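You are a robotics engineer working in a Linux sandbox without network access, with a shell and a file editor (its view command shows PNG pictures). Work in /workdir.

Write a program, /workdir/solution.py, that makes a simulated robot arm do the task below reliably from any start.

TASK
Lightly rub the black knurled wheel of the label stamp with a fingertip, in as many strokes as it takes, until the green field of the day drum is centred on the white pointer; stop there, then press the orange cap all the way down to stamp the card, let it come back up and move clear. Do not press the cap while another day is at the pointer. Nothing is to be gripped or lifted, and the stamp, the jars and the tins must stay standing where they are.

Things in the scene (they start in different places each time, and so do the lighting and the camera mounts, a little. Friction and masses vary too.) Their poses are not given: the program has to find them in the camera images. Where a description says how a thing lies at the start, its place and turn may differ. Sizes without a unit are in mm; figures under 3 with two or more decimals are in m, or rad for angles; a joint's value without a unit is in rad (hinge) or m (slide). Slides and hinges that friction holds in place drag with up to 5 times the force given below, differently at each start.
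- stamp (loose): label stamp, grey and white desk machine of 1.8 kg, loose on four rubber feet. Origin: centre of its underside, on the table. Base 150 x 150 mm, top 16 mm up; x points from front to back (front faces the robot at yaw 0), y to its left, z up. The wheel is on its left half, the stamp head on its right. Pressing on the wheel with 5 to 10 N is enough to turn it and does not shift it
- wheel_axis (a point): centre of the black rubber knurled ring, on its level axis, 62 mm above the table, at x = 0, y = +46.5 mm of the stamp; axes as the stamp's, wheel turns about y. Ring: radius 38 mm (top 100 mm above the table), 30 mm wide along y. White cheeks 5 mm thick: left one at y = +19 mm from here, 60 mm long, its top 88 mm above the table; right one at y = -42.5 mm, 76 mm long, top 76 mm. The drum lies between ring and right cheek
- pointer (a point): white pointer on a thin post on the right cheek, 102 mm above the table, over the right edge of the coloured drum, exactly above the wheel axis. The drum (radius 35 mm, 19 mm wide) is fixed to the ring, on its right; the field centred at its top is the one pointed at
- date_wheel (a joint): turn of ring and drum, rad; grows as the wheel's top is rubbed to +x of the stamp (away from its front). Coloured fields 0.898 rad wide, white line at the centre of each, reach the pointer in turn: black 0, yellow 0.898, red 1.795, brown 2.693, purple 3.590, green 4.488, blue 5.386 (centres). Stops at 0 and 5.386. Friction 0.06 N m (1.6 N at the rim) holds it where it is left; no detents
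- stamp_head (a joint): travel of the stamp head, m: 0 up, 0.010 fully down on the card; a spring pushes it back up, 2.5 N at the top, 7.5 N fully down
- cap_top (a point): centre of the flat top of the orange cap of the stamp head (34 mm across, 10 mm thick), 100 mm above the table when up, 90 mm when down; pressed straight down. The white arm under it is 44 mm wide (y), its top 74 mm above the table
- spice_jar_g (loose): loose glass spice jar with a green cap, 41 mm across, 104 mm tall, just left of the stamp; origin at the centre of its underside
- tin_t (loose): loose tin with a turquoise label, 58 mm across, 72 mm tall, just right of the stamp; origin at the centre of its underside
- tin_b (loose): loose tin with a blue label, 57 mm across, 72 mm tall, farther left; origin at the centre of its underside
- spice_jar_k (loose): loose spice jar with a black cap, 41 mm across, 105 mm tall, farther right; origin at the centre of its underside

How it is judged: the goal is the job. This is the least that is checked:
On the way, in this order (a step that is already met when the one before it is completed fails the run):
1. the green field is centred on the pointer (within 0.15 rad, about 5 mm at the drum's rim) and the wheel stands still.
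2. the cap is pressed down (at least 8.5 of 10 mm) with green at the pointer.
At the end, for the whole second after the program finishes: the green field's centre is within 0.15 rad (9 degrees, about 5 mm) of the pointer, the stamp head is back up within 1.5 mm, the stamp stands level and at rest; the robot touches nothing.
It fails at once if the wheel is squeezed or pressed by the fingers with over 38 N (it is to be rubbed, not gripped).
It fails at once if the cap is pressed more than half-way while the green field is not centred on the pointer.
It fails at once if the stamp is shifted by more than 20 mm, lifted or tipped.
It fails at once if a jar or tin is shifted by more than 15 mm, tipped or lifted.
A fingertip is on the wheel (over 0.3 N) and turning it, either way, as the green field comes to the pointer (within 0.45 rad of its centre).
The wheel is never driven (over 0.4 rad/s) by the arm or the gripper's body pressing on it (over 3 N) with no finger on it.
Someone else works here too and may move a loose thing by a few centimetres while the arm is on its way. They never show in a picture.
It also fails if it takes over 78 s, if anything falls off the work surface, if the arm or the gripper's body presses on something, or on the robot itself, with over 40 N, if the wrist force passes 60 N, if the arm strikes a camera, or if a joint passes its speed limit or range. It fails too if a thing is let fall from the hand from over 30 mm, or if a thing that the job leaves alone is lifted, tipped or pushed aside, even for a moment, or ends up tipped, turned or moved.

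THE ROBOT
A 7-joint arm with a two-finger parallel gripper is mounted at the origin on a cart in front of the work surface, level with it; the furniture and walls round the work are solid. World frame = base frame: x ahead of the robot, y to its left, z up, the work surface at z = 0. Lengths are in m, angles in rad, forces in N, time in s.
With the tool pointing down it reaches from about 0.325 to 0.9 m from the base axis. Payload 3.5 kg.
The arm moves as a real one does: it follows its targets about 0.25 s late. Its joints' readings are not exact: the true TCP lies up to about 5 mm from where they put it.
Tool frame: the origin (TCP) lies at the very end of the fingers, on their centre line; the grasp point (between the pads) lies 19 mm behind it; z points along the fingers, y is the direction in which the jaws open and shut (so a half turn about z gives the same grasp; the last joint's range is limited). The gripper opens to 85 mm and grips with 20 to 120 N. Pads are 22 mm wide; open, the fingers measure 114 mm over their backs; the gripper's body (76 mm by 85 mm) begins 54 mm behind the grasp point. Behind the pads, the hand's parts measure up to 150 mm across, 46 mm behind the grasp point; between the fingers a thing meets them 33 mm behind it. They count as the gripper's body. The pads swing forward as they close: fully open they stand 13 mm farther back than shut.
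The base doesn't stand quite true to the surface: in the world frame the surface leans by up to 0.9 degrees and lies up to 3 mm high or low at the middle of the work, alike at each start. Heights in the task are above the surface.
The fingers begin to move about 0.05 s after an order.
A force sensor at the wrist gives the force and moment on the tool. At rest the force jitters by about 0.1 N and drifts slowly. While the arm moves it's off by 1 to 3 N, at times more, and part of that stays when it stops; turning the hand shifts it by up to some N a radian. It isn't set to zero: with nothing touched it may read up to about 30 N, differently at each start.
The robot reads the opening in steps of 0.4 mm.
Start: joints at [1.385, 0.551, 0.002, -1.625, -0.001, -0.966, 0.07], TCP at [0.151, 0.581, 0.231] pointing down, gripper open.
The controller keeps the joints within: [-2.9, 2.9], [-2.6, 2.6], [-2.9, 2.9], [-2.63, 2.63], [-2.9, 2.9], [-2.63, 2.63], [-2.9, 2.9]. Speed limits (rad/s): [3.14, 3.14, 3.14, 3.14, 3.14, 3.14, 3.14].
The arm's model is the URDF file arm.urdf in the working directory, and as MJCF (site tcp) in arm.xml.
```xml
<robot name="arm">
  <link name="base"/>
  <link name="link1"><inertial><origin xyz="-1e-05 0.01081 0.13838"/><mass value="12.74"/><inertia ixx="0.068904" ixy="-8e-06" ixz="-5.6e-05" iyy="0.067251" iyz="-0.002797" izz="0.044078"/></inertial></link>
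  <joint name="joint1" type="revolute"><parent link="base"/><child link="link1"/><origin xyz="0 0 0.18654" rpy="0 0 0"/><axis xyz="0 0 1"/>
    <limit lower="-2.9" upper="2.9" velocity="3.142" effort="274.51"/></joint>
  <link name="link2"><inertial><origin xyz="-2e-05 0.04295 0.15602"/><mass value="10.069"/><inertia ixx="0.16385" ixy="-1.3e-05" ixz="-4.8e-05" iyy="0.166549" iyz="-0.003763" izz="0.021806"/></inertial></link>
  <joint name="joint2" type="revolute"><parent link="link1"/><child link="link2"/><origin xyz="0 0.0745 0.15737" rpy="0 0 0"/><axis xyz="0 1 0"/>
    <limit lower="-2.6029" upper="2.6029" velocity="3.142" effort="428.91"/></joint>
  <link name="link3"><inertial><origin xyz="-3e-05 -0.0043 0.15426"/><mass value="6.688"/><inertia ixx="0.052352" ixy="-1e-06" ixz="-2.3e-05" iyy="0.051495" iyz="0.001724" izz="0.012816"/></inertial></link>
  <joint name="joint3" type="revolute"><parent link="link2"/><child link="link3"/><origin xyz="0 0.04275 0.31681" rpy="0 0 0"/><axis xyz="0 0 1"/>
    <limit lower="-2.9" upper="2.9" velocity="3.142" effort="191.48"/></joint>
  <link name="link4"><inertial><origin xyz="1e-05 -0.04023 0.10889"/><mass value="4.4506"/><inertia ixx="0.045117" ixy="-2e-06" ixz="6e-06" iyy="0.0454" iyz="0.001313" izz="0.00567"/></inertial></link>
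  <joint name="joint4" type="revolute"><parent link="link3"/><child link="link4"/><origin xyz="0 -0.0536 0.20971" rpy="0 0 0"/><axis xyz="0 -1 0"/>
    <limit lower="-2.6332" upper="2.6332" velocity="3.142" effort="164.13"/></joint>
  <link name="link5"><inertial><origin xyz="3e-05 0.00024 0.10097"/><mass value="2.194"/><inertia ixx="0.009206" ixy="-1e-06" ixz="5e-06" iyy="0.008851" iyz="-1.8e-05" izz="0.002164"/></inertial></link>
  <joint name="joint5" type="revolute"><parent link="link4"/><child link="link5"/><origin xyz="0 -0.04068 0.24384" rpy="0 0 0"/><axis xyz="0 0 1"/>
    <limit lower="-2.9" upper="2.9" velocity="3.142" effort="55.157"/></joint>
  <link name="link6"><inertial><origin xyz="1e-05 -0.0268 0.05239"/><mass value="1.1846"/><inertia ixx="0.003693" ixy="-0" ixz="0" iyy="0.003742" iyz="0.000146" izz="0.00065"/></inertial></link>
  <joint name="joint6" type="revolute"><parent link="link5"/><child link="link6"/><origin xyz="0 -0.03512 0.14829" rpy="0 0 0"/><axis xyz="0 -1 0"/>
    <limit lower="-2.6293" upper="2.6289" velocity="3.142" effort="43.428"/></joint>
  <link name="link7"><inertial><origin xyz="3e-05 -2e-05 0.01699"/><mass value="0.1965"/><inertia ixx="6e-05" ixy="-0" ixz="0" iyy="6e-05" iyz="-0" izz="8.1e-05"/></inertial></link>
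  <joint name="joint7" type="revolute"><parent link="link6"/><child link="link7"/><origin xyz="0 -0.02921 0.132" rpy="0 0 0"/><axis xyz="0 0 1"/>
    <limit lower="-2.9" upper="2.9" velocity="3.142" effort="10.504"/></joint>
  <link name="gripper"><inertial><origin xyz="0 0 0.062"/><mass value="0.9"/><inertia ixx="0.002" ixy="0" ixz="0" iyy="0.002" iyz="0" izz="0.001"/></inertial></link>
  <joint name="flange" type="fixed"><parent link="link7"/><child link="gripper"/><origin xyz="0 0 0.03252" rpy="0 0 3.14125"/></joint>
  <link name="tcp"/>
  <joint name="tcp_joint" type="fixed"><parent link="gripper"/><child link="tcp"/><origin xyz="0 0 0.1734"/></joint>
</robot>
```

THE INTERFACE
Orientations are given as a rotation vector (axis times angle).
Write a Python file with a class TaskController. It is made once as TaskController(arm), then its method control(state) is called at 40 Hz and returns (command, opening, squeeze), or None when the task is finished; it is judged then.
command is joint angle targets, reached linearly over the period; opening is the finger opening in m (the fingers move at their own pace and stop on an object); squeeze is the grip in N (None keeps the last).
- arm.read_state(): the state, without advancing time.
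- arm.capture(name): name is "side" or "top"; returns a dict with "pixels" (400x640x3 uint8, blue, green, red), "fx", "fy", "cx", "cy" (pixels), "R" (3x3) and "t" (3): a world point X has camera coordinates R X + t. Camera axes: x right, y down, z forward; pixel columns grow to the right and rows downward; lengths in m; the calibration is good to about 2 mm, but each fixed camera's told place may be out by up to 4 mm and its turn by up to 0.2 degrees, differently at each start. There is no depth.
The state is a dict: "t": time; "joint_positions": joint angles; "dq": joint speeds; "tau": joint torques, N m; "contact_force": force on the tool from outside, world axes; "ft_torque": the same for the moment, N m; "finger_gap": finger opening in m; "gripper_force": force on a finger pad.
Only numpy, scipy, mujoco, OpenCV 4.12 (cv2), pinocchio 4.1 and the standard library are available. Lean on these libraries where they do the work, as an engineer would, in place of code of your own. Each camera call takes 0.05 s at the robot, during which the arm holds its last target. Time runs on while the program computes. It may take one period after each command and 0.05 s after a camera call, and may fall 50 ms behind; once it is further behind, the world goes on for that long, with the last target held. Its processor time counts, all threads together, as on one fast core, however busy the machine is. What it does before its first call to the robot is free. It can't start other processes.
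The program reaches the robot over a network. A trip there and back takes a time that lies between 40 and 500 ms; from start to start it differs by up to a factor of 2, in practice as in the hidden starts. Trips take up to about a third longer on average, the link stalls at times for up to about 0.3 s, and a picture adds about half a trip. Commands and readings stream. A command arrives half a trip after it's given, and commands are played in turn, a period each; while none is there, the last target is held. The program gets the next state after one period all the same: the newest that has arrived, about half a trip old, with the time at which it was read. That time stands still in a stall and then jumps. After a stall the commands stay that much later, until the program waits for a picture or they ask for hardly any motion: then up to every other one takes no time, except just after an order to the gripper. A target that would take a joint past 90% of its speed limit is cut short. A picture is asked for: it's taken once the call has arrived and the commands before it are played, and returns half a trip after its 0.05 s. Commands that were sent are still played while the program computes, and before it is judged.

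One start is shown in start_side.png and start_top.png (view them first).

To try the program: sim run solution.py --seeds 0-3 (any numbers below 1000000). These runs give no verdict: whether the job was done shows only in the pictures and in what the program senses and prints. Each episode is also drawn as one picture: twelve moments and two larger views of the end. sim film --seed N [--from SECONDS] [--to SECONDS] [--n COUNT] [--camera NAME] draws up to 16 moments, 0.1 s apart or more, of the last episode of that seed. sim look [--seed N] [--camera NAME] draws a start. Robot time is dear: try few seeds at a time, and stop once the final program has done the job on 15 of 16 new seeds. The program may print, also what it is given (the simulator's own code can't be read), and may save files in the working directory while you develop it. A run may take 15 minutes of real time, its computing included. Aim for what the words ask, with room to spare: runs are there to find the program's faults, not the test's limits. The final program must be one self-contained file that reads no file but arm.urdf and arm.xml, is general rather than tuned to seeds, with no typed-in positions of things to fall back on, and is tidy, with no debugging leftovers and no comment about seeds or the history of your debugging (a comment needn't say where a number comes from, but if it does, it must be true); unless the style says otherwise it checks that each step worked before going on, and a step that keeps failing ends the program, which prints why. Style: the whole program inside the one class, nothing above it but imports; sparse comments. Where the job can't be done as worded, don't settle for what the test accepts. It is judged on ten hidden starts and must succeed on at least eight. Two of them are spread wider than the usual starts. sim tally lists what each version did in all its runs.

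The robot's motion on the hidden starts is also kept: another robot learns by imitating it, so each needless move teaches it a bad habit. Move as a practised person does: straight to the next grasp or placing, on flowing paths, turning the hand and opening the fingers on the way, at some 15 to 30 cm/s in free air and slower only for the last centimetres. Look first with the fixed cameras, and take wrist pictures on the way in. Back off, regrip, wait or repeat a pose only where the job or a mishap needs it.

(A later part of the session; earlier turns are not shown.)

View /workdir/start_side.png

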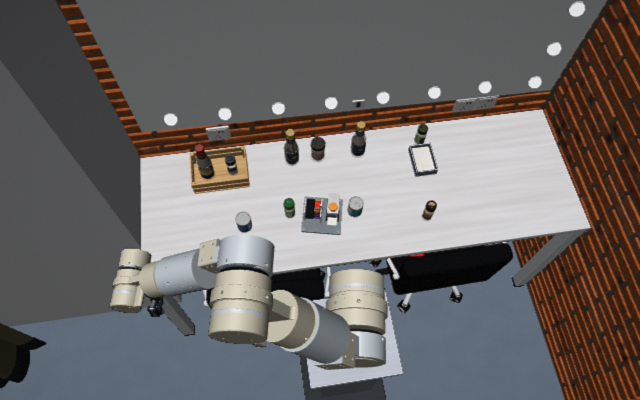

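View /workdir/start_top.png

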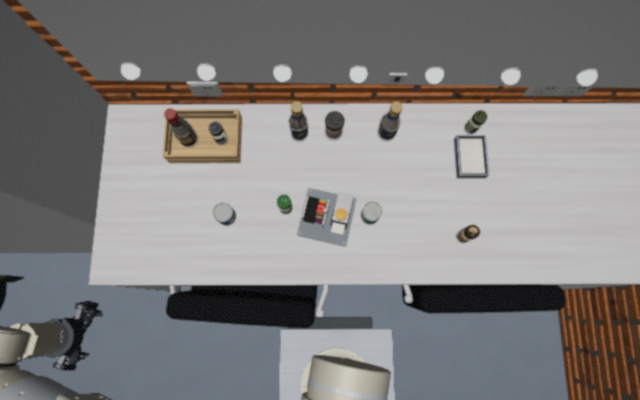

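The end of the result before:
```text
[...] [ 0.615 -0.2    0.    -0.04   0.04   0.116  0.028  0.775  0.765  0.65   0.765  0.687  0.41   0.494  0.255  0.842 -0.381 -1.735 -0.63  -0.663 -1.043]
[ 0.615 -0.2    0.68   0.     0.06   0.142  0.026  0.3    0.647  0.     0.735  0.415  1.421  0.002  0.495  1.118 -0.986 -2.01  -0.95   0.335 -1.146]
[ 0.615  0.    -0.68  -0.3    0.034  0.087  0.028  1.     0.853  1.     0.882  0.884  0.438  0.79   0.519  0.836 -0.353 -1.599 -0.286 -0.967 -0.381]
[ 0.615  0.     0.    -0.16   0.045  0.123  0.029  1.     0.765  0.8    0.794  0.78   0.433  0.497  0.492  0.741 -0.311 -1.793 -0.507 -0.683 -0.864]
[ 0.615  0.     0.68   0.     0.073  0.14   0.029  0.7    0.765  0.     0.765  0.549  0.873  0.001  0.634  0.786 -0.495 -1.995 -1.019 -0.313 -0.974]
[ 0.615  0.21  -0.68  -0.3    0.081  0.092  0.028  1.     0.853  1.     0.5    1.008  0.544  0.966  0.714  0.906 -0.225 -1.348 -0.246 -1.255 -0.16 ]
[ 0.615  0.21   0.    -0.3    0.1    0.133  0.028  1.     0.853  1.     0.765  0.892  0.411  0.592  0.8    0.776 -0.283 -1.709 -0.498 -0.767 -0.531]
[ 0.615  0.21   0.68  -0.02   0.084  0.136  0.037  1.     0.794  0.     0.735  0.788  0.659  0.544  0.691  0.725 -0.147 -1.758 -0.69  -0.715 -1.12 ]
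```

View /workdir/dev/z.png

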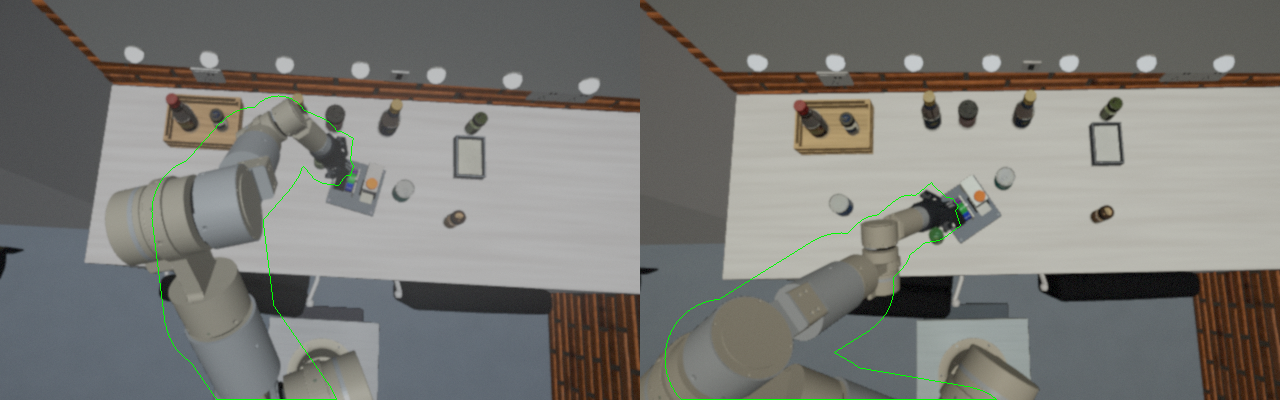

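```bash
cd /workdir; python - <<'E'
import sys;sys.path.insert(0,'dev');from ed import *
rep("""        q = self.q.copy()
        for _ in range(3):""","""        q = self.q.copy()
        swing = 0.8 * np.linalg.norm(tip - self.target)
        q[2] += np.clip(self.ELBOW - q[2], -swing, swing)
        others = np.arange(7) != 2
        for _ in range(3):""")
rep("q += np.linalg.lstsq(self._jacobian(q), miss, rcond=None)[0]","q[others] += np.linalg.solve(self._jacobian(q)[:, others], miss)")
rep("    CONTACT_GIVE =","    ELBOW = -0.2  # joint 3, which holds the elbow to the left of the cameras' view\n    INSET, PITCH = 0.05, 0.3\n    CONTACT_GIVE =")
rep("np.linspace(-0.3, 0.3, 31)","np.linspace(-self.PITCH, self.PITCH, 31)")
rep("        best = (np.abs(reach - reach.clip(*self.WRIST_REACH))","        wanted = reach.clip(np.linalg.norm(wheel[:2]) - self.INSET).clip(*self.WRIST_REACH)\n        best = (np.abs(reach - wanted)")
save()
E
cat > dev/kin2.py <<'E'
from kin import *
from multiprocessing import Pool
import itertools
def f(a):
    c.ELBOW,c.INSET,c.PITCH=a
    R=[(p,trial(*p)) for p in itertools.product((.4,.5,.615),(-.2,-.1,.05,.21),(-.68,0,.35,.68))]
    ok=np.array([r for p,r in R if r is not None])
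    return a,[p for p,r in R if r is None],ok[:,4:14].min(0),ok[:,12].max(),ok[ok[:,7]<.65][:,[0,1,2,7]].tolist(),ok[ok[:,13]<.2][:,[0,1,2,13]].round(2).tolist()
for r in Pool(4).map(f,list(itertools.product((0,-.15,-.3,-.45),(.05,.0),(.35,)))):print(*r,sep='\n   ')
E
OMP_NUM_THREADS=1 python dev/kin2.py
```

```text
(0, 0.05, 0.35)
   [(0.4, -0.2, 0.68)]
   [0.016 0.099 0.005 0.375 0.676 0.    0.029 0.031 0.443 0.495]
   1.6132156016144172
   [[0.5, -0.2, 0.35, 0.575], [0.615, -0.2, 0.35, 0.6], [0.615, -0.2, 0.68, 0.375]]
   []
(0, 0.0, 0.35)
   [(0.4, -0.2, 0.68)]
   [0.016 0.099 0.005 0.375 0.676 0.    0.029 0.031 0.443 0.495]
   1.6132156016144172
   [[0.5, -0.2, 0.35, 0.55], [0.615, -0.2, 0.35, 0.575], [0.615, -0.2, 0.68, 0.375]]
   []
(-0.15, 0.05, 0.35)
   [(0.4, -0.2, 0.68)]
   [0.016 0.099 0.005 0.375 0.676 0.    0.353 0.064 0.449 0.416]
   1.753186296877276
   [[0.5, -0.2, 0.35, 0.575], [0.615, -0.2, 0.35, 0.6], [0.615, -0.2, 0.68, 0.375]]
   []
(-0.15, 0.0, 0.35)
   [(0.4, -0.2, 0.68)]
   [0.016 0.099 0.005 0.375 0.676 0.    0.353 0.064 0.449 0.416]
   1.753186296877276
   [[0.5, -0.2, 0.35, 0.55], [0.615, -0.2, 0.35, 0.575], [0.615, -0.2, 0.68, 0.375]]
   []
(-0.3, 0.05, 0.35)
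   [(0.4, -0.2, 0.68)]
   [0.016 0.096 0.005 0.375 0.676 0.    0.5   0.096 0.42  0.321]
   1.9537816442502365
   [[0.5, -0.2, 0.35, 0.575], [0.615, -0.2, 0.35, 0.6], [0.615, -0.2, 0.68, 0.375]]
   []
(-0.3, 0.0, 0.35)
   [(0.4, -0.2, 0.68)]
   [0.016 0.096 0.005 0.375 0.676 0.    0.5   0.096 0.42  0.321]
   1.9537816442502365
   [[0.5, -0.2, 0.35, 0.55], [0.615, -0.2, 0.35, 0.575], [0.615, -0.2, 0.68, 0.375]]
   []
(-0.45, 0.05, 0.35)
   [(0.4, -0.2, 0.68)]
   [0.016 0.092 0.005 0.375 0.676 0.    0.647 0.126 0.402 0.218]
   2.2858442934712775
   [[0.5, -0.2, 0.35, 0.575], [0.615, -0.2, 0.35, 0.6], [0.615, -0.2, 0.68, 0.375]]
   []
(-0.45, 0.0, 0.35)
   [(0.4, -0.2, 0.68)]
   [0.016 0.092 0.005 0.375 0.676 0.    0.647 0.126 0.402 0.218]
   2.2858442934712775
   [[0.5, -0.2, 0.35, 0.55], [0.615, -0.2, 0.35, 0.575], [0.615, -0.2, 0.68, 0.375]]
   []
```

```bash
cd /workdir; sed -i 's/lean = np.clip(np.arctan2(y, z) + 0.48, 0.45, 0.7)/lean = np.clip(np.arctan2(y, z) + 0.42, 0.45, 0.62)/; s/ELBOW = -0.2 /ELBOW = -0.25 /' solution.py
python - <<'E'
s=open('dev/kin.py').read()
s=s.replace("go(c._approach());see()","go(c._approach())").replace("see();go(c._glide([c.origin","see();go(c._lift());see();go(c._glide([c.origin")
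s=s.replace("abs(Q[:,5]).min(),Q[-1]]","abs(Q[:,5]).min(),(c.model.jnt_range[:,1]-abs(Q).max(0)).argmin()+1,abs(np.diff(Q,axis=0)).max(0).argmax()+1,abs(np.diff(Q,axis=0)).max(1).argmax()/len(Q)]")
s=s.replace("for y in(-.2,0,.21):\n        for yaw in(-.68,0,.68)","for y in(-.2,-.1,.1):\n        for yaw in(-.68,0,.4,.68)")
open('dev/kin.py','w').write(s)
E
OMP_NUM_THREADS=1 python dev/kin.py
```

```text
x y yaw pitch | bottle wall jar | topdrum topmarks sidedrum sidemarks | limit speed minj6
[ 0.4   -0.2   -0.68   0.     0.197  0.214  0.04   1.     0.824  1.     0.882  0.535  0.601  0.59   4.     1.     0.263]
[ 0.4   -0.2    0.     0.04   0.234  0.32   0.032  0.95   0.794  0.975  0.882  0.231  1.354  0.424  4.     5.     0.941]
[ 0.4   -0.2    0.4    0.3    0.242  0.334  0.013  0.975  0.853  0.95   0.882  0.163  1.54   0.502  4.     5.     0.36 ]
(0.4, -0.2, 0.68, 'FAIL')
[ 0.4   -0.1   -0.68   0.     0.212  0.221  0.043  1.     0.853  1.     0.882  0.513  0.566  0.619  4.     6.     0.957]
[ 0.4   -0.1    0.     0.     0.237  0.324  0.039  1.     0.794  1.     0.853  0.249  1.423  0.371  4.     5.     0.938]
[ 0.4   -0.1    0.4    0.28   0.247  0.332  0.017  1.     0.853  0.975  0.882  0.251  0.973  0.471  4.     5.     0.941]
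[ 0.4   -0.1    0.68   0.3    0.256  0.337  0.016  0.95   0.853  0.675  0.824  0.077  1.989  0.459  4.     5.     0.341]
[ 0.4    0.1   -0.68   0.     0.2    0.226  0.043  1.     0.882  0.7    0.382  0.639  0.533  0.807  4.     6.     0.953]
[0.4   0.1   0.    0.    0.239 0.324 0.043 1.    0.824 1.    0.794 0.45  0.58  0.531 4.    6.    0.953]
[0.4   0.1   0.4   0.    0.256 0.347 0.043 1.    0.824 0.75  0.765 0.291 1.131 0.345 4.    5.    0.93 ]
[0.4   0.1   0.68  0.12  0.247 0.34  0.037 1.    0.824 0.55  0.824 0.27  1.104 0.356 4.    5.    0.93 ]
[ 0.5   -0.2   -0.68  -0.06   0.108  0.132  0.04   1.     0.824  1.     0.882  0.65   0.548  0.686  4.     1.     0.241]
[ 0.5   -0.2    0.     0.     0.141  0.224  0.034  1.     0.824  1.     0.882  0.477  0.81   0.447  4.     5.     0.942]
[ 0.5   -0.2    0.4    0.2    0.149  0.239  0.02   0.95   0.853  0.875  0.853  0.352  1.181  0.451  4.     5.     0.367]
[ 0.5   -0.2    0.68   0.3    0.146  0.24   0.013  0.975  0.853  0.675  0.824  0.251  1.759  0.455  4.     5.     0.367]
[ 0.5   -0.1   -0.68  -0.08   0.128  0.141  0.039  1.     0.824  1.     0.882  0.727  0.51   0.716  4.     1.     0.236]
[ 0.5   -0.1    0.     0.     0.141  0.224  0.039  1.     0.794  0.975  0.853  0.544  0.555  0.471  4.     7.     0.936]
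[ 0.5   -0.1    0.4    0.04   0.168  0.248  0.033  0.95   0.794  0.8    0.824  0.291  1.404  0.379  4.     5.     0.347]
[ 0.5   -0.1    0.68   0.26   0.166  0.24   0.017  0.95   0.853  0.7    0.824  0.272  1.528  0.454  4.     5.     0.347]
[ 0.5    0.1   -0.68  -0.3    0.124  0.203  0.028  1.     0.853  1.     0.794  0.72   0.489  0.769  4.     6.     0.955]
[0.5   0.1   0.    0.    0.144 0.224 0.043 1.    0.824 1.    0.853 0.706 0.542 0.659 4.    7.    0.072]
[0.5   0.1   0.4   0.    0.159 0.247 0.043 1.    0.824 0.725 0.824 0.545 0.657 0.438 4.    7.    0.072]
[0.5   0.1   0.68  0.    0.158 0.248 0.04  1.    0.794 0.45  0.824 0.347 1.338 0.308 4.    5.    0.931]
[ 0.615 -0.2   -0.68  -0.3    0.011  0.079  0.028  1.     0.824  1.     0.853  0.719  0.481  0.633  4.     1.     0.232]
[ 0.615 -0.2    0.    -0.04   0.034  0.111  0.032  1.     0.824  1.     0.853  0.679  0.478  0.545  4.     7.     0.16 ]
[ 0.615 -0.2    0.4    0.18   0.044  0.126  0.022  1.     0.824  0.925  0.853  0.644  0.65   0.518  4.     5.     0.378]
[ 0.615 -0.2    0.68   0.3    0.035  0.125  0.013  0.675  0.824  0.7    0.824  0.546  1.042  0.461  4.     5.     0.382]
[ 0.615 -0.1   -0.68  -0.3    0.058  0.081  0.028  1.     0.824  1.     0.882  0.808  0.457  0.708  4.     4.     0.83 ]
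[ 0.615 -0.1    0.    -0.06   0.049  0.112  0.035  1.     0.824  1.     0.853  0.748  0.494  0.566  4.     7.     0.166]
[ 0.615 -0.1    0.4    0.06   0.069  0.132  0.03   1.     0.824  0.875  0.824  0.616  0.739  0.468  4.     5.     0.357]
[ 0.615 -0.1    0.68   0.28   0.068  0.125  0.014  1.     0.853  0.8    0.853  0.583  0.888  0.522  4.     5.     0.36 ]
[ 0.615  0.1   -0.68  -0.3    0.01   0.085  0.028  1.     0.853  1.     0.853  0.98   0.524  0.927  4.     4.     0.819]
[ 0.615  0.1    0.    -0.28   0.059  0.127  0.029  1.     0.824  1.     0.794  0.724  0.47   0.474  4.     7.     0.934]
[0.615 0.1   0.4   0.    0.05  0.132 0.042 1.    0.853 0.725 0.824 0.836 0.673 0.586 4.    7.    0.07 ]
[0.615 0.1   0.68  0.02  0.051 0.134 0.036 1.    0.853 0.575 0.824 0.637 0.762 0.43  4.    5.    0.314]
```

```bash
cd /workdir; python - <<'E'
import sys;sys.path.insert(0,'dev');from ed import *
between("    def _choose_hand","    def _command",'''    def _choose_hand(self):
        """Jaws along the rub, leaning left of the top camera's line of sight.

        The hand also pitches fore or aft as needed to keep the wrist neither cramped nor far out.
        """
        wheel = self._world(self.centre + [0, self.RING])
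        _, y, z = (self.top_camera - wheel) @ self.axes
        best_lean = np.clip(np.arctan2(y, z) + 0.42, 0.45, 0.62)
        pitch, lean = (a.ravel() for a in np.meshgrid(np.linspace(-0.3, 0.3, 31), best_lean - np.linspace(0, 0.12, 7)))
        turns = np.column_stack([pitch, np.pi - lean, np.full_like(lean, -np.pi / 2)])
        hands = self.axes @ Rotation.from_euler("YXZ", turns).as_matrix()
        reach = np.linalg.norm((wheel - self.WRIST_TO_TIP * hands[:, :, 2])[:, :2], axis=1)
        wanted = reach.clip(np.linalg.norm(wheel[:2]) - 0.05).clip(*self.WRIST_REACH)
        cramped = np.maximum(self.WRIST_REACH[0] - 0.05 - reach, 0)
        best = (np.abs(reach - wanted) + 3 * cramped + 0.01 * np.abs(pitch) - 0.4 * lean).argmin()
        self.pitch = pitch[best]
        return hands[best]

''')
rep("    INSET, PITCH = 0.05, 0.3\n","")
rep("self._glide([self.target + [0, 0, 0.03], self.target + [0, 0, 0.04] - 0.05 * self.hand[:, 2]], 0.2)","self._glide([self.target + [0, 0, 0.08]], 0.17)")
rep("if not (yield from self._look()):\n                return","if not (yield from self._look(need_angle=False)):\n                return")
rep("def _look(self):","def _look(self, need_angle=True):")
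rep("if moved or angle is not None:","if moved or angle is not None or not need_angle:")
save()
s=open('dev/kin.py').read().replace("[c.target+[0,0,.03],c.target+[0,0,.04]-.05*c.hand[:,2]]","[c.target+[0,0,.08]]").replace("def look():","def look(**k):");open('dev/kin.py','w').write(s)
E
cat > dev/kin3.py <<'E'
from kin import *
for p in((.4,-.2,.68),(.4,-.1,.68),(.5,-.2,.68)):print(trial(*p))
D=np.load('dev/dist.npy');R=np.array([np.r_[d[0],trial(*d[1:4])] for d in D])
for j,sg in((4,1),(4,-1),(5,1),(8,1),(12,1),(13,-1)):print(R[np.argsort(sg*R[:,j])[:3],:15],'\n')
E
OMP_NUM_THREADS=1 python dev/kin3.py
```

```text
[ 0.4   -0.2    0.68   0.3    0.24   0.334  0.018  0.675  0.824  0.6    0.824  0.08   2.373  0.383  4.     5.     0.361]
[ 0.4   -0.1    0.68   0.3    0.252  0.333  0.019  0.95   0.853  0.675  0.824  0.112  1.703  0.391  4.     5.     0.346]
[ 0.5   -0.2    0.68   0.3    0.146  0.24   0.013  0.975  0.853  0.675  0.824  0.251  1.759  0.455  4.     5.     0.369]
[[13.     0.578  0.183 -0.321 -0.3    0.117  0.143  0.028  1.     0.853  1.     0.794  0.881  0.472  0.758]
 [15.     0.604  0.132 -0.378 -0.3    0.061  0.113  0.028  1.     0.853  1.     0.824  0.902  0.472  0.753]
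 [18.     0.548  0.057 -0.411 -0.3    0.085  0.168  0.028  1.     0.824  1.     0.853  0.663  0.432  0.603]] 

[[73.     0.499 -0.071  0.675  0.2    0.161  0.243  0.022  1.     0.853  0.65   0.824  0.264  1.572  0.419]
 [43.     0.428 -0.183  0.238  0.14   0.22   0.304  0.025  0.925  0.824  0.975  0.824  0.232  1.283  0.441]
 [75.     0.489 -0.152  0.393  0.12   0.164  0.255  0.027  0.95   0.824  0.825  0.824  0.289  1.367  0.422]] 

[[84.     0.603  0.032 -0.01  -0.14   0.045  0.128  0.036  1.     0.824  1.     0.853  0.786  0.472  0.546]
 [86.     0.596  0.025 -0.08  -0.16   0.049  0.131  0.036  1.     0.824  1.     0.853  0.764  0.441  0.548]
 [19.     0.589  0.094 -0.389 -0.3    0.053  0.128  0.028  1.     0.853  1.     0.853  0.811  0.451  0.687]] 

[[43.     0.428 -0.183  0.238  0.14   0.22   0.304  0.025  0.925  0.824  0.975  0.824  0.232  1.283  0.441]
 [75.     0.489 -0.152  0.393  0.12   0.164  0.255  0.027  0.95   0.824  0.825  0.824  0.289  1.367  0.422]
 [60.     0.416 -0.195 -0.129  0.     0.21   0.295  0.035  0.95   0.794  1.     0.882  0.335  1.076  0.421]] 

[[43.     0.428 -0.183  0.238  0.14   0.22   0.304  0.025  0.925  0.824  0.975  0.824  0.232  1.283  0.441]
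 [54.     0.456  0.029  0.487  0.     0.207  0.291  0.04   1.     0.794  0.625  0.824  0.25   1.65   0.313]
 [73.     0.499 -0.071  0.675  0.2    0.161  0.243  0.022  1.     0.853  0.65   0.824  0.264  1.572  0.419]] 

[[54.     0.456  0.029  0.487  0.     0.207  0.291  0.04   1.     0.794  0.625  0.824  0.25   1.65   0.313]
 [73.     0.499 -0.071  0.675  0.2    0.161  0.243  0.022  1.     0.853  0.65   0.824  0.264  1.572  0.419]
 [69.     0.479  0.018  0.499  0.     0.185  0.268  0.04   1.     0.824  0.55   0.824  0.281  1.526  0.322]]
```

```bash
cd /workdir; sed -i 's/ELBOW = -0.25 /ELBOW = -0.15 /; s/np.linalg.norm(wheel\[:2\]) - 0.05)/np.linalg.norm(wheel[:2]) - 0.02)/' solution.py; OMP_NUM_THREADS=1 python dev/kin3.py | sed -n '1,3p;16,30p'; sh dev/go.sh 43,73,15,60
```

```text
[ 0.4   -0.2    0.68   0.3    0.24   0.334  0.018  0.675  0.824  0.6    0.824  0.055  2.146  0.443  4.     5.     0.361]
[ 0.4   -0.1    0.68   0.3    0.252  0.333  0.019  0.95   0.853  0.675  0.824  0.091  1.628  0.458  4.     5.     0.343]
[ 0.5   -0.2    0.68   0.3    0.146  0.24   0.013  0.975  0.853  0.675  0.824  0.228  1.599  0.522  4.     5.     0.369]
[[60.     0.416 -0.195 -0.129  0.     0.21   0.295  0.035  0.95   0.794  1.     0.882  0.308  1.     0.487]
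 [43.     0.428 -0.183  0.238  0.16   0.218  0.303  0.024  0.975  0.853  0.975  0.853  0.226  1.174  0.518]
 [80.     0.46  -0.102  0.23   0.04   0.196  0.276  0.035  0.975  0.794  0.95   0.824  0.278  1.083  0.454]] 

[[43.     0.428 -0.183  0.238  0.16   0.218  0.303  0.024  0.975  0.853  0.975  0.853  0.226  1.174  0.518]
 [54.     0.456  0.029  0.487  0.02   0.206  0.29   0.039  1.     0.794  0.525  0.824  0.246  1.324  0.388]
 [42.     0.438 -0.094  0.104  0.     0.21   0.292  0.038  1.     0.794  1.     0.853  0.273  1.141  0.439]] 

[[54.     0.456  0.029  0.487  0.02   0.206  0.29   0.039  1.     0.794  0.525  0.824  0.246  1.324  0.388]
 [43.     0.428 -0.183  0.238  0.16   0.218  0.303  0.024  0.975  0.853  0.975  0.853  0.226  1.174  0.518]
 [73.     0.499 -0.071  0.675  0.3    0.155  0.239  0.014  1.     0.853  0.775  0.853  0.315  1.158  0.557]] 

seed 43: ran (21.88 s, 0.13 s of it while the program computed)
  peaks (forces smoothed over 0.04 s; joint_speed as a share of its limit): {'wrist_N': 18.35, 'joint_speed': 0.34}
    t0.0 side [ 0.4305 -0.1828  0.2399  0.012   0.0045] 1.767 q 9061 3.6 1.00 c [0. 0.] drag 3.5 trim 0.0 al 0.0
    t0.0 top [ 0.4249 -0.1806  0.2424  0.016   0.0056] 1.749 q 8370 3.4 1.00 c [0. 0.] drag 3.5 trim 0.0 al 0.0
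    t4.0 top [ 0.4247 -0.1805  0.2453  0.016   0.0056] 1.77 q 5747 4.3 0.60 c [0. 0.] drag 3.5 trim 0.0 al 0.0
    t9.2 top [ 0.4247 -0.1806  0.2421  0.016   0.0056] 3.089 q 18326 2.1 1.00 c [-4. -1.] drag 7.0 trim -0.4 al 33.5
    t12.4 top [ 0.4248 -0.1805  0.2424  0.016   0.0056] 3.709 q 17165 2.2 1.00 c [-4.  -1.1] drag 6.2 trim -0.4 al 17.0
    t15.6 top [ 0.4247 -0.1805  0.2427  0.016   0.0056] 4.519 q 12687 2.5 1.00 c [-4.1 -1.1] drag 6.2 trim -0.7 al 20.0
    t16.3 top [ 0.4247 -0.1805  0.2425  0.016   0.0056] 4.519 q 10523 2.7 0.79 c [-4.1 -1.1] drag 6.2 trim -0.7 al 20.0
    Stamped with green +0.031 rad from the pointer.
    key 2293
seed 73: ran (18.35 s, 0.07 s of it while the program computed)
  peaks (forces smoothed over 0.04 s; joint_speed as a share of its limit): {'wrist_N': 19.65, 'joint_speed': 0.33}
    t0.0 side [ 0.4917 -0.062   0.6822  0.0145 -0.0043] 2.635 q 8276 3.2 1.00 c [0. 0.] drag 3.5 trim 0.0 al 0.0
    t0.0 top [ 0.4943 -0.071   0.6765  0.016   0.0037] 2.613 q 7651 3.3 1.00 c [0. 0.] drag 3.5 trim 0.0 al 0.0
    t3.7 top [ 0.4941 -0.0709  0.675   0.016   0.0037] 2.612 q 6392 3.7 0.85 c [0. 0.] drag 3.5 trim 0.0 al 0.0
    t8.6 top [ 0.494  -0.0709  0.6755  0.016   0.0037] 3.472 q 10478 2.3 1.00 c [ 0.8 -2.2] drag 5.4 trim -1.0 al 20.2
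    t12.2 top [ 0.4941 -0.0709  0.676   0.016   0.0037] 4.463 q 9133 3.2 1.00 c [ 0.7 -2.1] drag 5.3 trim -0.8 al 23.8
    t12.9 top [ 0.4941 -0.0709  0.6771  0.016   0.0037] 4.473 q 8596 3.3 0.95 c [ 0.7 -2.1] drag 5.3 trim -0.8 al 23.8
    Stamped with green -0.015 rad from the pointer.
    key 2204
seed 15: ran (21.61 s, 0.07 s of it while the program computed)
  peaks (forces smoothed over 0.04 s; joint_speed as a share of its limit): {'wrist_N': 19.35, 'joint_speed': 0.14}
    t0.0 side [ 0.5976  0.1339 -0.3702  0.0093 -0.001 ] 1.508 q 5553 5.6 1.00 c [0. 0.] drag 3.5 trim 0.0 al 0.0
    t0.0 top [ 0.6015  0.1334 -0.3728  0.016  -0.0046] 1.482 q 7477 4.3 1.00 c [0. 0.] drag 3.5 trim 0.0 al 0.0
    t3.3 top [ 0.6015  0.1335 -0.3738  0.016  -0.0046] 1.482 q 8391 3.9 1.00 c [0. 0.] drag 3.5 trim 0.0 al 0.0
    t9.1 top [ 0.6015  0.1335 -0.3715  0.016  -0.0046] 2.532 q 8192 3.2 1.00 c [ 1.4 -6.1] drag 6.3 trim -0.5 al 22.5
    t12.6 top [ 0.6015  0.1335 -0.371   0.016  -0.0046] 3.452 q 8567 2.8 1.00 c [ 1.4 -6.1] drag 6.1 trim -0.7 al 21.3
    t16.1 top [ 0.6015  0.1334 -0.3704  0.016  -0.0046] 4.512 q 9708 3.2 1.00 c [ 1.3 -6.1] drag 6.5 trim -0.9 al 22.7
    t16.7 top [ 0.6015  0.1334 -0.3712  0.016  -0.0046] 4.522 q 9070 3.3 1.00 c [ 1.3 -6.1] drag 6.5 trim -0.9 al 22.7
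    Stamped with green +0.034 rad from the pointer.
    key 0829
seed 60: ran (22.22 s)
  peaks (forces smoothed over 0.04 s; joint_speed as a share of its limit): {'wrist_N': 18.1, 'joint_speed': 0.24}
    t0.0 side [ 0.4119 -0.1966 -0.1182  0.0113  0.0124] 1.44 q 6122 4.5 1.00 c [0. 0.] drag 3.5 trim 0.0 al 0.0
    t0.0 top [ 0.4196 -0.2004 -0.1191  0.016   0.0039] 1.419 q 7650 4.0 1.00 c [0. 0.] drag 3.5 trim 0.0 al 0.0
    t4.0 top [ 0.4195 -0.2003 -0.1176  0.016   0.0039] 1.43 q 5218 4.9 0.67 c [0. 0.] drag 3.5 trim 0.0 al 0.0
    t8.8 top [ 0.4196 -0.2002 -0.1187  0.016   0.0039] 2.439 q 5673 4.1 1.00 c [-2.3 -1.2] drag 5.1 trim -0.4 al 24.5
    t12.5 top [ 0.4196 -0.2002 -0.1186  0.016   0.0039] 3.529 q 4946 4.4 1.00 c [-2.3 -1.2] drag 4.7 trim -0.7 al 24.4
    t16.0 top [ 0.4196 -0.2002 -0.1192  0.016   0.0039] 4.479 q 5219 4.4 1.00 c [-2.4 -1.2] drag 4.3 trim -0.7 al 21.8
    t16.6 top [ 0.4196 -0.2002 -0.1187  0.016   0.0039] 4.499 q 4817 4.8 0.91 c [-2.4 -1.2] drag 4.3 trim -0.7 al 21.8
    Stamped with green +0.011 rad from the pointer.
    key 3526
4 run
```

```bash
cd /workdir; python dev/show.py 2204; cp dev/p.png dev/p2.png; python dev/show.py 0829; python dev/ov.py 4; ls -t pics | head -4
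```

View /workdir/dev/p.png

View /workdir/dev/p2.png

View /workdir/dev/z.png

```text
film_28_73.png
film_28_60.png
film_28_43.png
film_28_15.png
```

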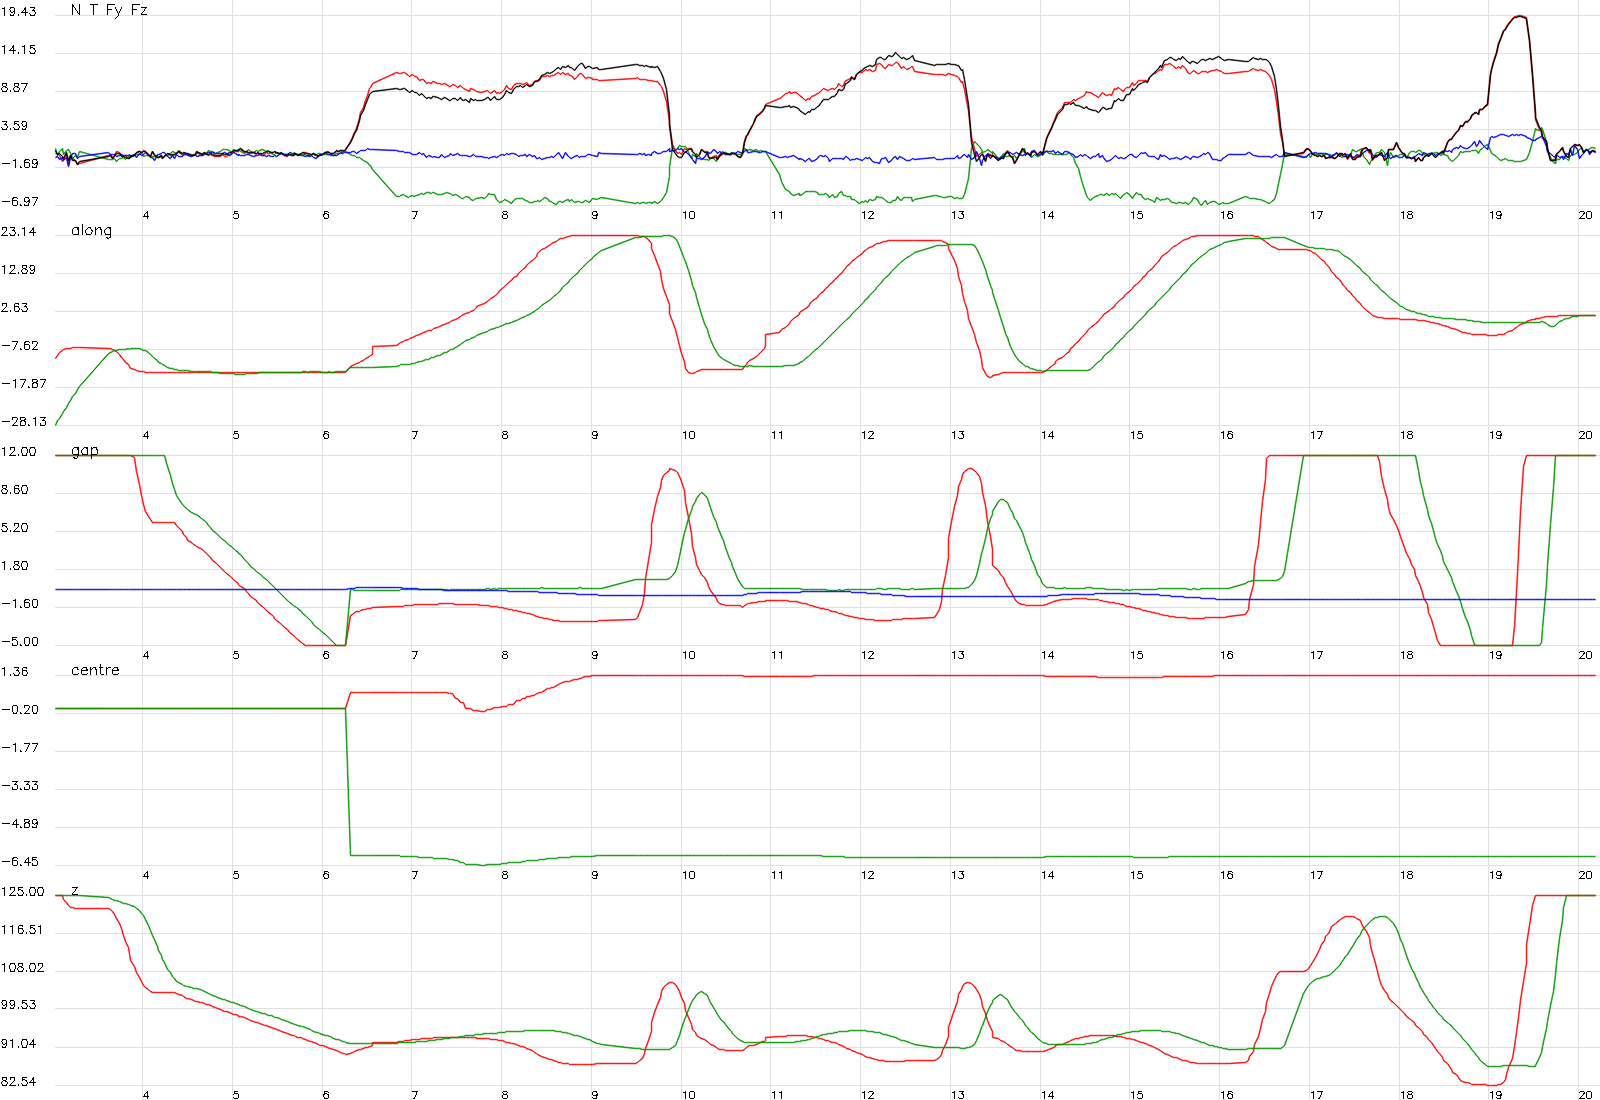

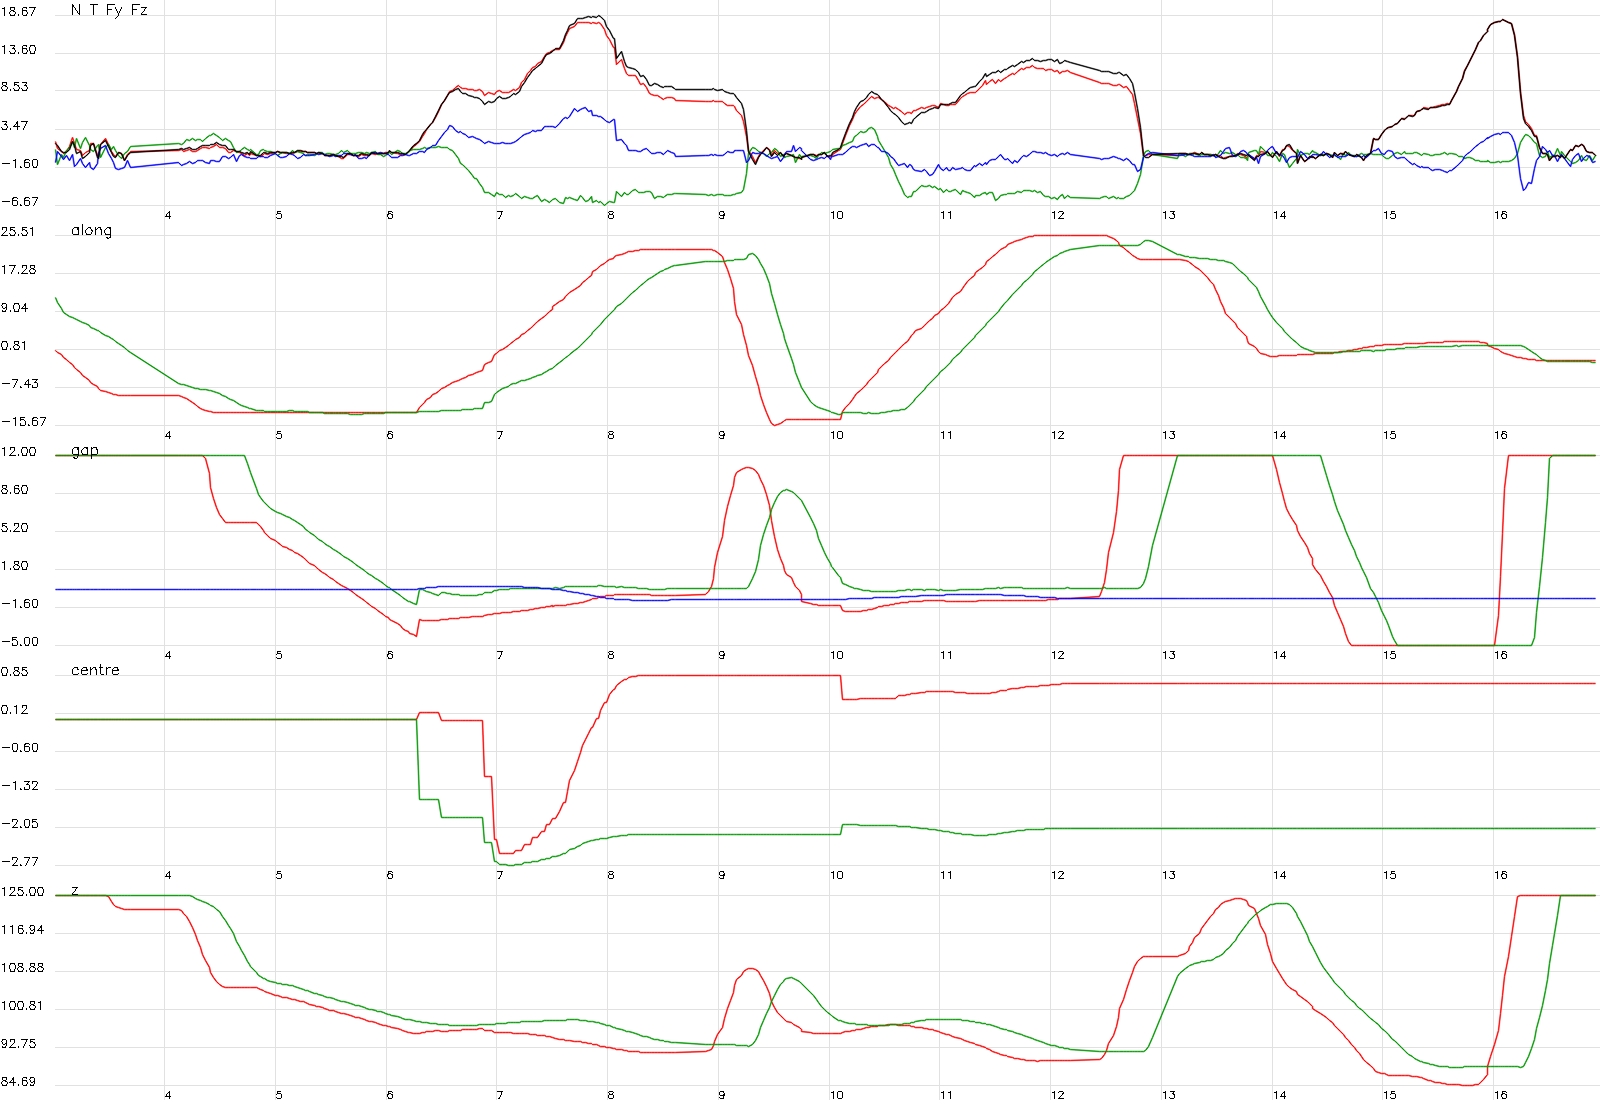

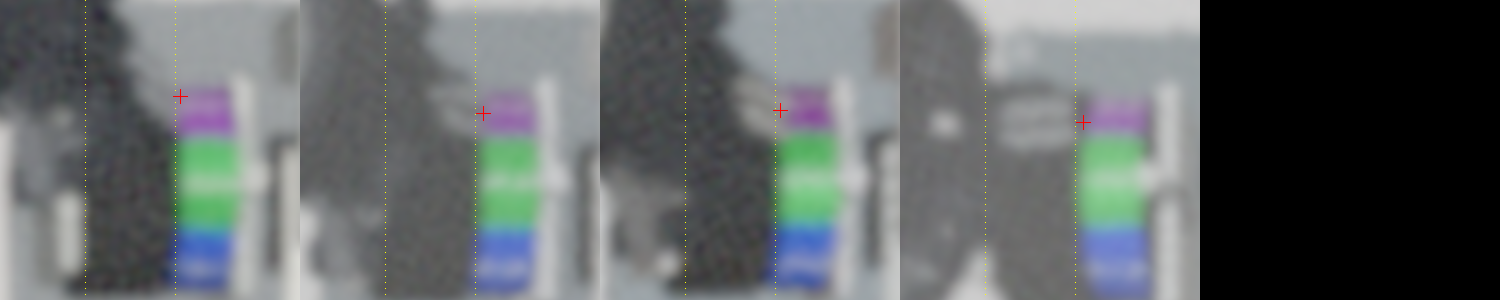

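```bash
cd /workdir; python - <<'E'
import sys;sys.path.insert(0,'dev');from ed import *
between("    PAD_HALF_WIDTH,","    # Rough colours",'''    PAD_HALF_WIDTH, TIP_HALF_FLAT = 0.011, 0.003
    WRIST_TO_TIP, WRIST_REACH = 0.338, (0.41, 0.61)
    ELBOW = -0.15  # joint 3, which holds the elbow to the left of the cameras' view
    JOINT_STIFFNESS = np.array([2500.0, 4000.0, 2000.0, 1300.0, 500.0, 450.0, 100.0])
    CONTACT_GIVE = 7e-5  # m/N that the joint readings do not show
    TOUCH_FORCE, BOTTOM_FORCE, JAM_FORCE, FORCE_LIMIT = 1.5, 10.5, 13.0, 30.0

    # A stroke's span along the rim. It lies mostly past the top, where pressing offsets the drag.
    STROKE_FROM, STROKE_TO, STROKE_SPARE = -0.019, 0.030, 0.003
    LANE, HOVER = 0.0475, 0.122

''')
between("        self.views, self.view_error = {}, {}","    def _approach",'''        self.views, self.view_error, self.top_camera = {}, {}, None
        self.pose = self.origin = self.axes = self.angle = None
        self.angle_seen = False
        self.centre = self.AXIS[::2].copy()
        self.centre_cov = np.diag([0.0035, 0.006]) ** 2
        self.last_felt = np.zeros(3)
        self.rim_known = self.touching = False
        self.pressure, self.drag = 8.5, 3.5
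        self.pitch = self.trim = self.along = 0.0
        self.turn_per_metre = 1.06 / self.RING

        self.state = arm.read_state()
        self.fresh, self.stopped = True, False
        self.bias = np.array(self.state["contact_force"])
        self.q = np.array(self.state["joint_positions"])
        self.target, self.hand = self._kinematics(self.q)
        self.steps = self._run()

    def control(self, state):
        self.fresh = state["t"] > self.state["t"]
        self.state = state
        try:
            self._watch()
            q = next(self.steps, None)
        except self.Failure as why:
            print(f"Stopped: {why}.")
            self.steps = iter(()) if self.stopped or self.pose is None else self._withdraw()
            self.stopped, q = True, self.q
        return None if q is None else (q, 0.0, 40.0)

    def _watch(self):
        """Guards force and time, and zeroes the force reading while the tip is in free air."""
        if self.stopped or self.pose is None:
            return
        tip, force = self._sense()
        if np.linalg.norm(force) > self.FORCE_LIMIT:
            raise self.Failure("the hand met too much force")
        if self.state["t"] > self.TIME_LIMIT:
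            raise self.Failure("time ran out")
        if not self.touching and self._on_rim(tip)[1] > (0.003 if self.rim_known else 0.007):
            self.bias += 0.15 * force

    # ------------------------------------------------------------------ the job

    def _run(self):
        self._survey()
        yield from self._approach()
        yield from self._set_day()
        yield from self._stamp()
        yield from self._withdraw()
        print(f"Stamped with green {self.angle - self.GREEN:+.3f} rad from the pointer.")

    def _withdraw(self):
        yield from self._glide([self.target + [0, 0, 0.08]], 0.17)
        yield from self._hold(0.3)

''')
rep("self._look(need_angle=False)","self._look()")
rep("def _look(self, need_angle=True):","def _look(self):")
between("    def _set_day","    def _travel_left",'''    def _set_day(self):
        """Strokes and looks until green is seen at the pointer with the tip off the wheel."""
        poor_strokes = 0
        for _ in range(16):
            before, covered = self.angle, None
            if not self.touching and abs(self.GREEN - before) <= self.ACCEPT:
                return
            if abs(self.GREEN - before) > self.AIM:
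                covered = yield from self._stroke()
            if not (covered and self.touching):
                yield from self._lift()
            if (yield from self._look()):
                if self.touching:
                    yield from self._lift()
                yield from self._approach()
            elif covered is not None and not self._followed(self.angle - before, covered):
                poor_strokes += 1
                self.pressure = min(self.pressure + 1.5, 14.0)
                if poor_strokes > 4:
                    raise self.Failure("the wheel does not follow the fingertip")
        raise self.Failure("green does not settle at the pointer")

    def _stroke(self):
        """Rubs towards green, from where the tip rests if there is room; returns the distance covered."""
        travel = self._travel_left()
        way = np.sign(travel)
        room = self._stroke_to(way) + self.STROKE_SPARE - abs(travel)
        if not (self.touching and self.STROKE_FROM < way * self.along < room):
            start, travel = self._plan_stroke()
            yield from self._swing_to(start)
            yield from self._touch()
        return (yield from self._rub(travel)) if self.touching else 0.0

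    def _stroke_to(self, way):
        """A hand pitched against the stroke ends it early, before the finger's back meets the rim."""
        return self.STROKE_TO + self.RING * min(way * self.pitch, 0)

''')
rep("span = self.STROKE_TO - self.STROKE_FROM","span = self._stroke_to(np.sign(left)) - self.STROKE_FROM")
rep("""            if reached > 0.003:
                self._tare()
""","")
rep("24 if push < 12 else 4","24 if push < 10 else 5")
rep("""            gain = self.centre_cov @ normal / (normal @ self.centre_cov @ normal + 0.0003 ** 2)""","""            noise = np.interp(force @ normal, [2, 6], [0.001, 0.0003])
            gain = self.centre_cov @ normal / (normal @ self.centre_cov @ normal + noise ** 2)""")
rep("""            if gap > (0.003 if self.rim_known else 0.010):
                self._tare()
            elif force @ out > self.TOUCH_FORCE:""","""            if gap < 0.012 and force @ out > self.TOUCH_FORCE:""")
rep("""            if lost > 1.2:
                self.touching = False
                break""","""            if lost > 1.0 or -way * tangential > self.JAM_FORCE:
                self.touching = False
                self._doubt_rim()
                break""")
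rep("self.STROKE_END - way * self.along","self._stroke_to(way) + self.STROKE_SPARE - way * self.along")
rep("""        self.along = first
""","""        self.along, self.angle_seen = first, False
""")
rep("""        x, z = point + 0.008 * normal
        self.touching = False
""","""        x, z = point + 0.008 * normal
        self.touching = self.angle_seen = False
""")
rep("    def _pressing_target","""    def _doubt_rim(self):
        self.centre_cov += np.eye(2) * 0.002 ** 2
        self.rim_known = False

    def _pressing_target""")
rep("""            if self.rim_known and self._on_rim(self._sense(guard=False)[0])[1] > 0.004:
                self._tare()
""","")
between("    def _tare","    # ------------------------------------------------------------------ seeing",'''    def _sense(self):
        """Measured tip position, corrected for the give of the contact, and the force on it."""
        force = self.state["contact_force"] - self.bias
        return self._kinematics(self.state["joint_positions"])[0] + self.CONTACT_GIVE * force, force

''')
rep("""                self.angle = angles["top"]
""","""                self.angle, self.angle_seen = angles["top"], True
""")
between("                if moved or angle is not None","            self.touching = False\n            yield from self._glide([self.target + [0, 0, 0.03]",'''                if angle is not None:
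                    self.angle, self.angle_seen = angle, True
                if moved:
                    self._place(pose)
                    self._doubt_rim()
                if moved or self.angle_seen:
                    self.views[name] = view
                    return moved or attempt > 0
''')
rep("        self.quality = cost[best], cost[rivals].min() / cost[best], seen.mean(), fitted[best] + black\n","")
save()
E
sed -i 's/s._sense(False)/s._sense()/' dev/wrap.txt
cat > dev/go.sh <<'E'
cd /workdir; sed 's/^\(        rivals = .*\)$/\1; self.quality = cost[best], cost[rivals].min() \/ cost[best], seen.mean(), 0/' solution.py | cat - dev/wrap.txt $2 > dev/w.py; sim run dev/w.py --seeds $1 | grep -v -e printed: -e drawn
E
cat > dev/fakeA.txt <<'E'
B2=TaskController
class TaskController(B2):
    def _survey(s):
        super()._survey();k=int(abs(s.bias[0])*1000)%2
        d=np.array([[.02,-.04,.12],[-.03,.03,-.1]][k]);print('fake early',d)
        for n in s.views:s.views[n][:3]+=d
        s._place(s.pose+d)
E
cat > dev/fakeB.txt <<'E'
B2=TaskController
class TaskController(B2):
    def _set_day(s):
        k=int(abs(s.bias[0])*1000)%2
        d=np.array([[.028,.0,.0],[-.02,.022,0]][k]);print('fake late',d)
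        for n in s.views:s.views[n][:3]+=d
        s._place(s.pose+d)
        yield from super()._set_day()
E
sh dev/go.sh 73,19 dev/fakeA.txt; sh dev/go.sh 20,21 dev/fakeB.txt
```

```text
seed 73: ran (6.92 s, 0.07 s of it while the program computed)
  peaks (forces smoothed over 0.04 s; joint_speed as a share of its limit): {'wrist_N': 0.94, 'joint_speed': 0.47}
    t0.0 side [ 0.4917 -0.062   0.6822  0.0145 -0.0043] 2.635 q 8276 3.2 1.00 c [0. 0.] drag 3.5 trim 0.0 al 0.0
    t0.0 top [ 0.4943 -0.071   0.6765  0.016   0.0037] 2.613 q 7651 3.3 1.00 c [0. 0.] drag 3.5 trim 0.0 al 0.0
    fake early [ 0.02 -0.04  0.12]
    t3.9 top [ 0.4939 -0.0706  0.6758  0.016   0.0037] None q 0 0.0 0.00 c [0. 0.] drag 3.5 trim 0.0 al 0.0
    Stopped: the stamp is out of the arm's reach.
    key 2204
seed 19: ran (24.89 s)
  peaks (forces smoothed over 0.04 s; joint_speed as a share of its limit): {'wrist_N': 19.41, 'joint_speed': 0.13}
    t0.0 side [ 0.5895  0.0981 -0.3789  0.0088  0.0014] 0.968 q 11375 4.6 1.00 c [0. 0.] drag 3.5 trim 0.0 al 0.0
    t0.0 top [ 0.5865  0.1    -0.3828  0.016  -0.0021] 0.959 q 10052 5.0 1.00 c [0. 0.] drag 3.5 trim 0.0 al 0.0
    fake early [-0.03  0.03 -0.1 ]
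    t3.3 top [ 0.5868  0.1001 -0.3891  0.016  -0.0021] 0.95 q 9241 5.4 1.00 c [0. 0.] drag 3.5 trim 0.0 al 0.0
    t4.0 top [ 0.5866  0.1001 -0.3848  0.016  -0.0021] 0.959 q 9256 5.2 1.00 c [0. 0.] drag 3.5 trim 0.0 al 0.0
    t9.5 top [ 0.5866  0.1001 -0.3834  0.016  -0.0021] 1.879 q 6381 4.3 1.00 c [-1.7 -5.7] drag 2.8 trim -0.2 al 19.0
    t12.8 top [ 0.5865  0.1002 -0.3834  0.016  -0.0021] 2.749 q 9833 2.7 1.00 c [-1.8 -5.7] drag 2.3 trim -0.5 al 16.4
    t16.1 top [ 0.5866  0.1001 -0.3837  0.016  -0.0021] 3.629 q 10726 3.0 1.00 c [-1.8 -5.7] drag 2.3 trim -0.5 al 16.4
    t19.3 top [ 0.5865  0.1001 -0.3834  0.016  -0.0021] 4.499 q 10838 2.9 1.00 c [-1.8 -5.7] drag 2.2 trim -0.7 al 15.7
    t19.9 top [ 0.5865  0.1001 -0.3829  0.016  -0.0021] 4.509 q 9128 3.3 1.00 c [-1.8 -5.7] drag 2.2 trim -0.7 al 15.7
    Stamped with green +0.021 rad from the pointer.
    key 1807
2 run
seed 20: ran (24.1 s)
  peaks (forces smoothed over 0.04 s; joint_speed as a share of its limit): {'wrist_N': 21.23, 'joint_speed': 0.17}
    t0.0 side [ 0.5625  0.0166  0.0497  0.0075 -0.0146] 1.783 q 8880 3.1 1.00 c [0. 0.] drag 3.5 trim 0.0 al 0.0
    t0.0 top [ 0.5564  0.0156  0.0454  0.016  -0.012 ] 1.748 q 10853 2.2 1.00 c [0. 0.] drag 3.5 trim 0.0 al 0.0
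    t3.5 top [ 0.5564  0.0156  0.045   0.016  -0.012 ] 1.748 q 11886 2.1 1.00 c [0. 0.] drag 3.5 trim 0.0 al 0.0
    fake late [0.028 0.    0.   ]
    t8.4 top [ 0.5567  0.0156  0.041   0.016  -0.012 ] 1.768 q 9376 2.3 1.00 c [-3.9 -4.9] drag 1.6 trim 2.1 al 1.5
    t8.9 top [ 0.5565  0.0156  0.0433  0.016  -0.012 ] 1.768 q 10181 2.2 1.00 c [-3.9 -4.9] drag 1.6 trim 2.1 al 1.5
    t14.2 top [ 0.5565  0.0156  0.0434  0.016  -0.012 ] 3.338 q 9659 3.0 1.00 c [-2.7 -4.5] drag 5.0 trim -0.4 al 28.3
    t18.0 top [ 0.5565  0.0156  0.0437  0.016  -0.012 ] 4.528 q 11987 2.7 1.00 c [-2.7 -4.5] drag 4.9 trim -0.7 al 26.1
    t18.7 top [ 0.5565  0.0156  0.0445  0.016  -0.012 ] 4.538 q 11154 2.8 1.00 c [-2.7 -4.5] drag 4.9 trim -0.7 al 26.1
    Stamped with green +0.050 rad from the pointer.
    key 4552
seed 21: ran (27.81 s)
  peaks (forces smoothed over 0.04 s; joint_speed as a share of its limit): {'wrist_N': 16.6, 'joint_speed': 0.14}
    t0.0 side [ 0.5305  0.0842 -0.1236  0.014   0.0057] 1.671 q 7525 4.6 1.00 c [0. 0.] drag 3.5 trim 0.0 al 0.0
    t0.0 top [ 0.5386  0.0881 -0.1268  0.016  -0.0061] 1.691 q 7113 4.7 1.00 c [0. 0.] drag 3.5 trim 0.0 al 0.0
    t3.2 top [ 0.5386  0.0881 -0.1262  0.016  -0.0061] 1.691 q 6676 4.9 1.00 c [0. 0.] drag 3.5 trim 0.0 al 0.0
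    fake late [-0.02   0.022  0.   ]
    t9.0 top [ 0.5389  0.0879 -0.1259  0.016  -0.0061] 1.671 q 6343 5.2 1.00 c [0. 0.] drag 3.5 trim 0.0 al -13.7
    t9.5 top [ 0.5387  0.088  -0.1258  0.016  -0.0061] 1.681 q 6741 4.9 1.00 c [0. 0.] drag 3.5 trim 0.0 al -13.7
    t15.0 top [ 0.5387  0.088  -0.1266  0.016  -0.0061] 2.651 q 8776 3.1 1.00 c [-1.8 -4.7] drag 5.3 trim -0.1 al 22.5
    t18.4 top [ 0.5386  0.0881 -0.1262  0.016  -0.0061] 3.581 q 9474 2.7 1.00 c [-1.9 -4.6] drag 5.6 trim -0.6 al 20.5
    t21.8 top [ 0.5386  0.0881 -0.1266  0.016  -0.0061] 4.471 q 9171 3.3 1.00 c [-2.  -4.7] drag 5.7 trim -0.6 al 19.8
    t22.5 top [ 0.5386  0.088  -0.1268  0.016  -0.0061] 4.521 q 10068 3.2 1.00 c [-2.  -4.7] drag 5.7 trim -0.6 al 19.8
    Stamped with green +0.033 rad from the pointer.
    key 2766
2 run
```

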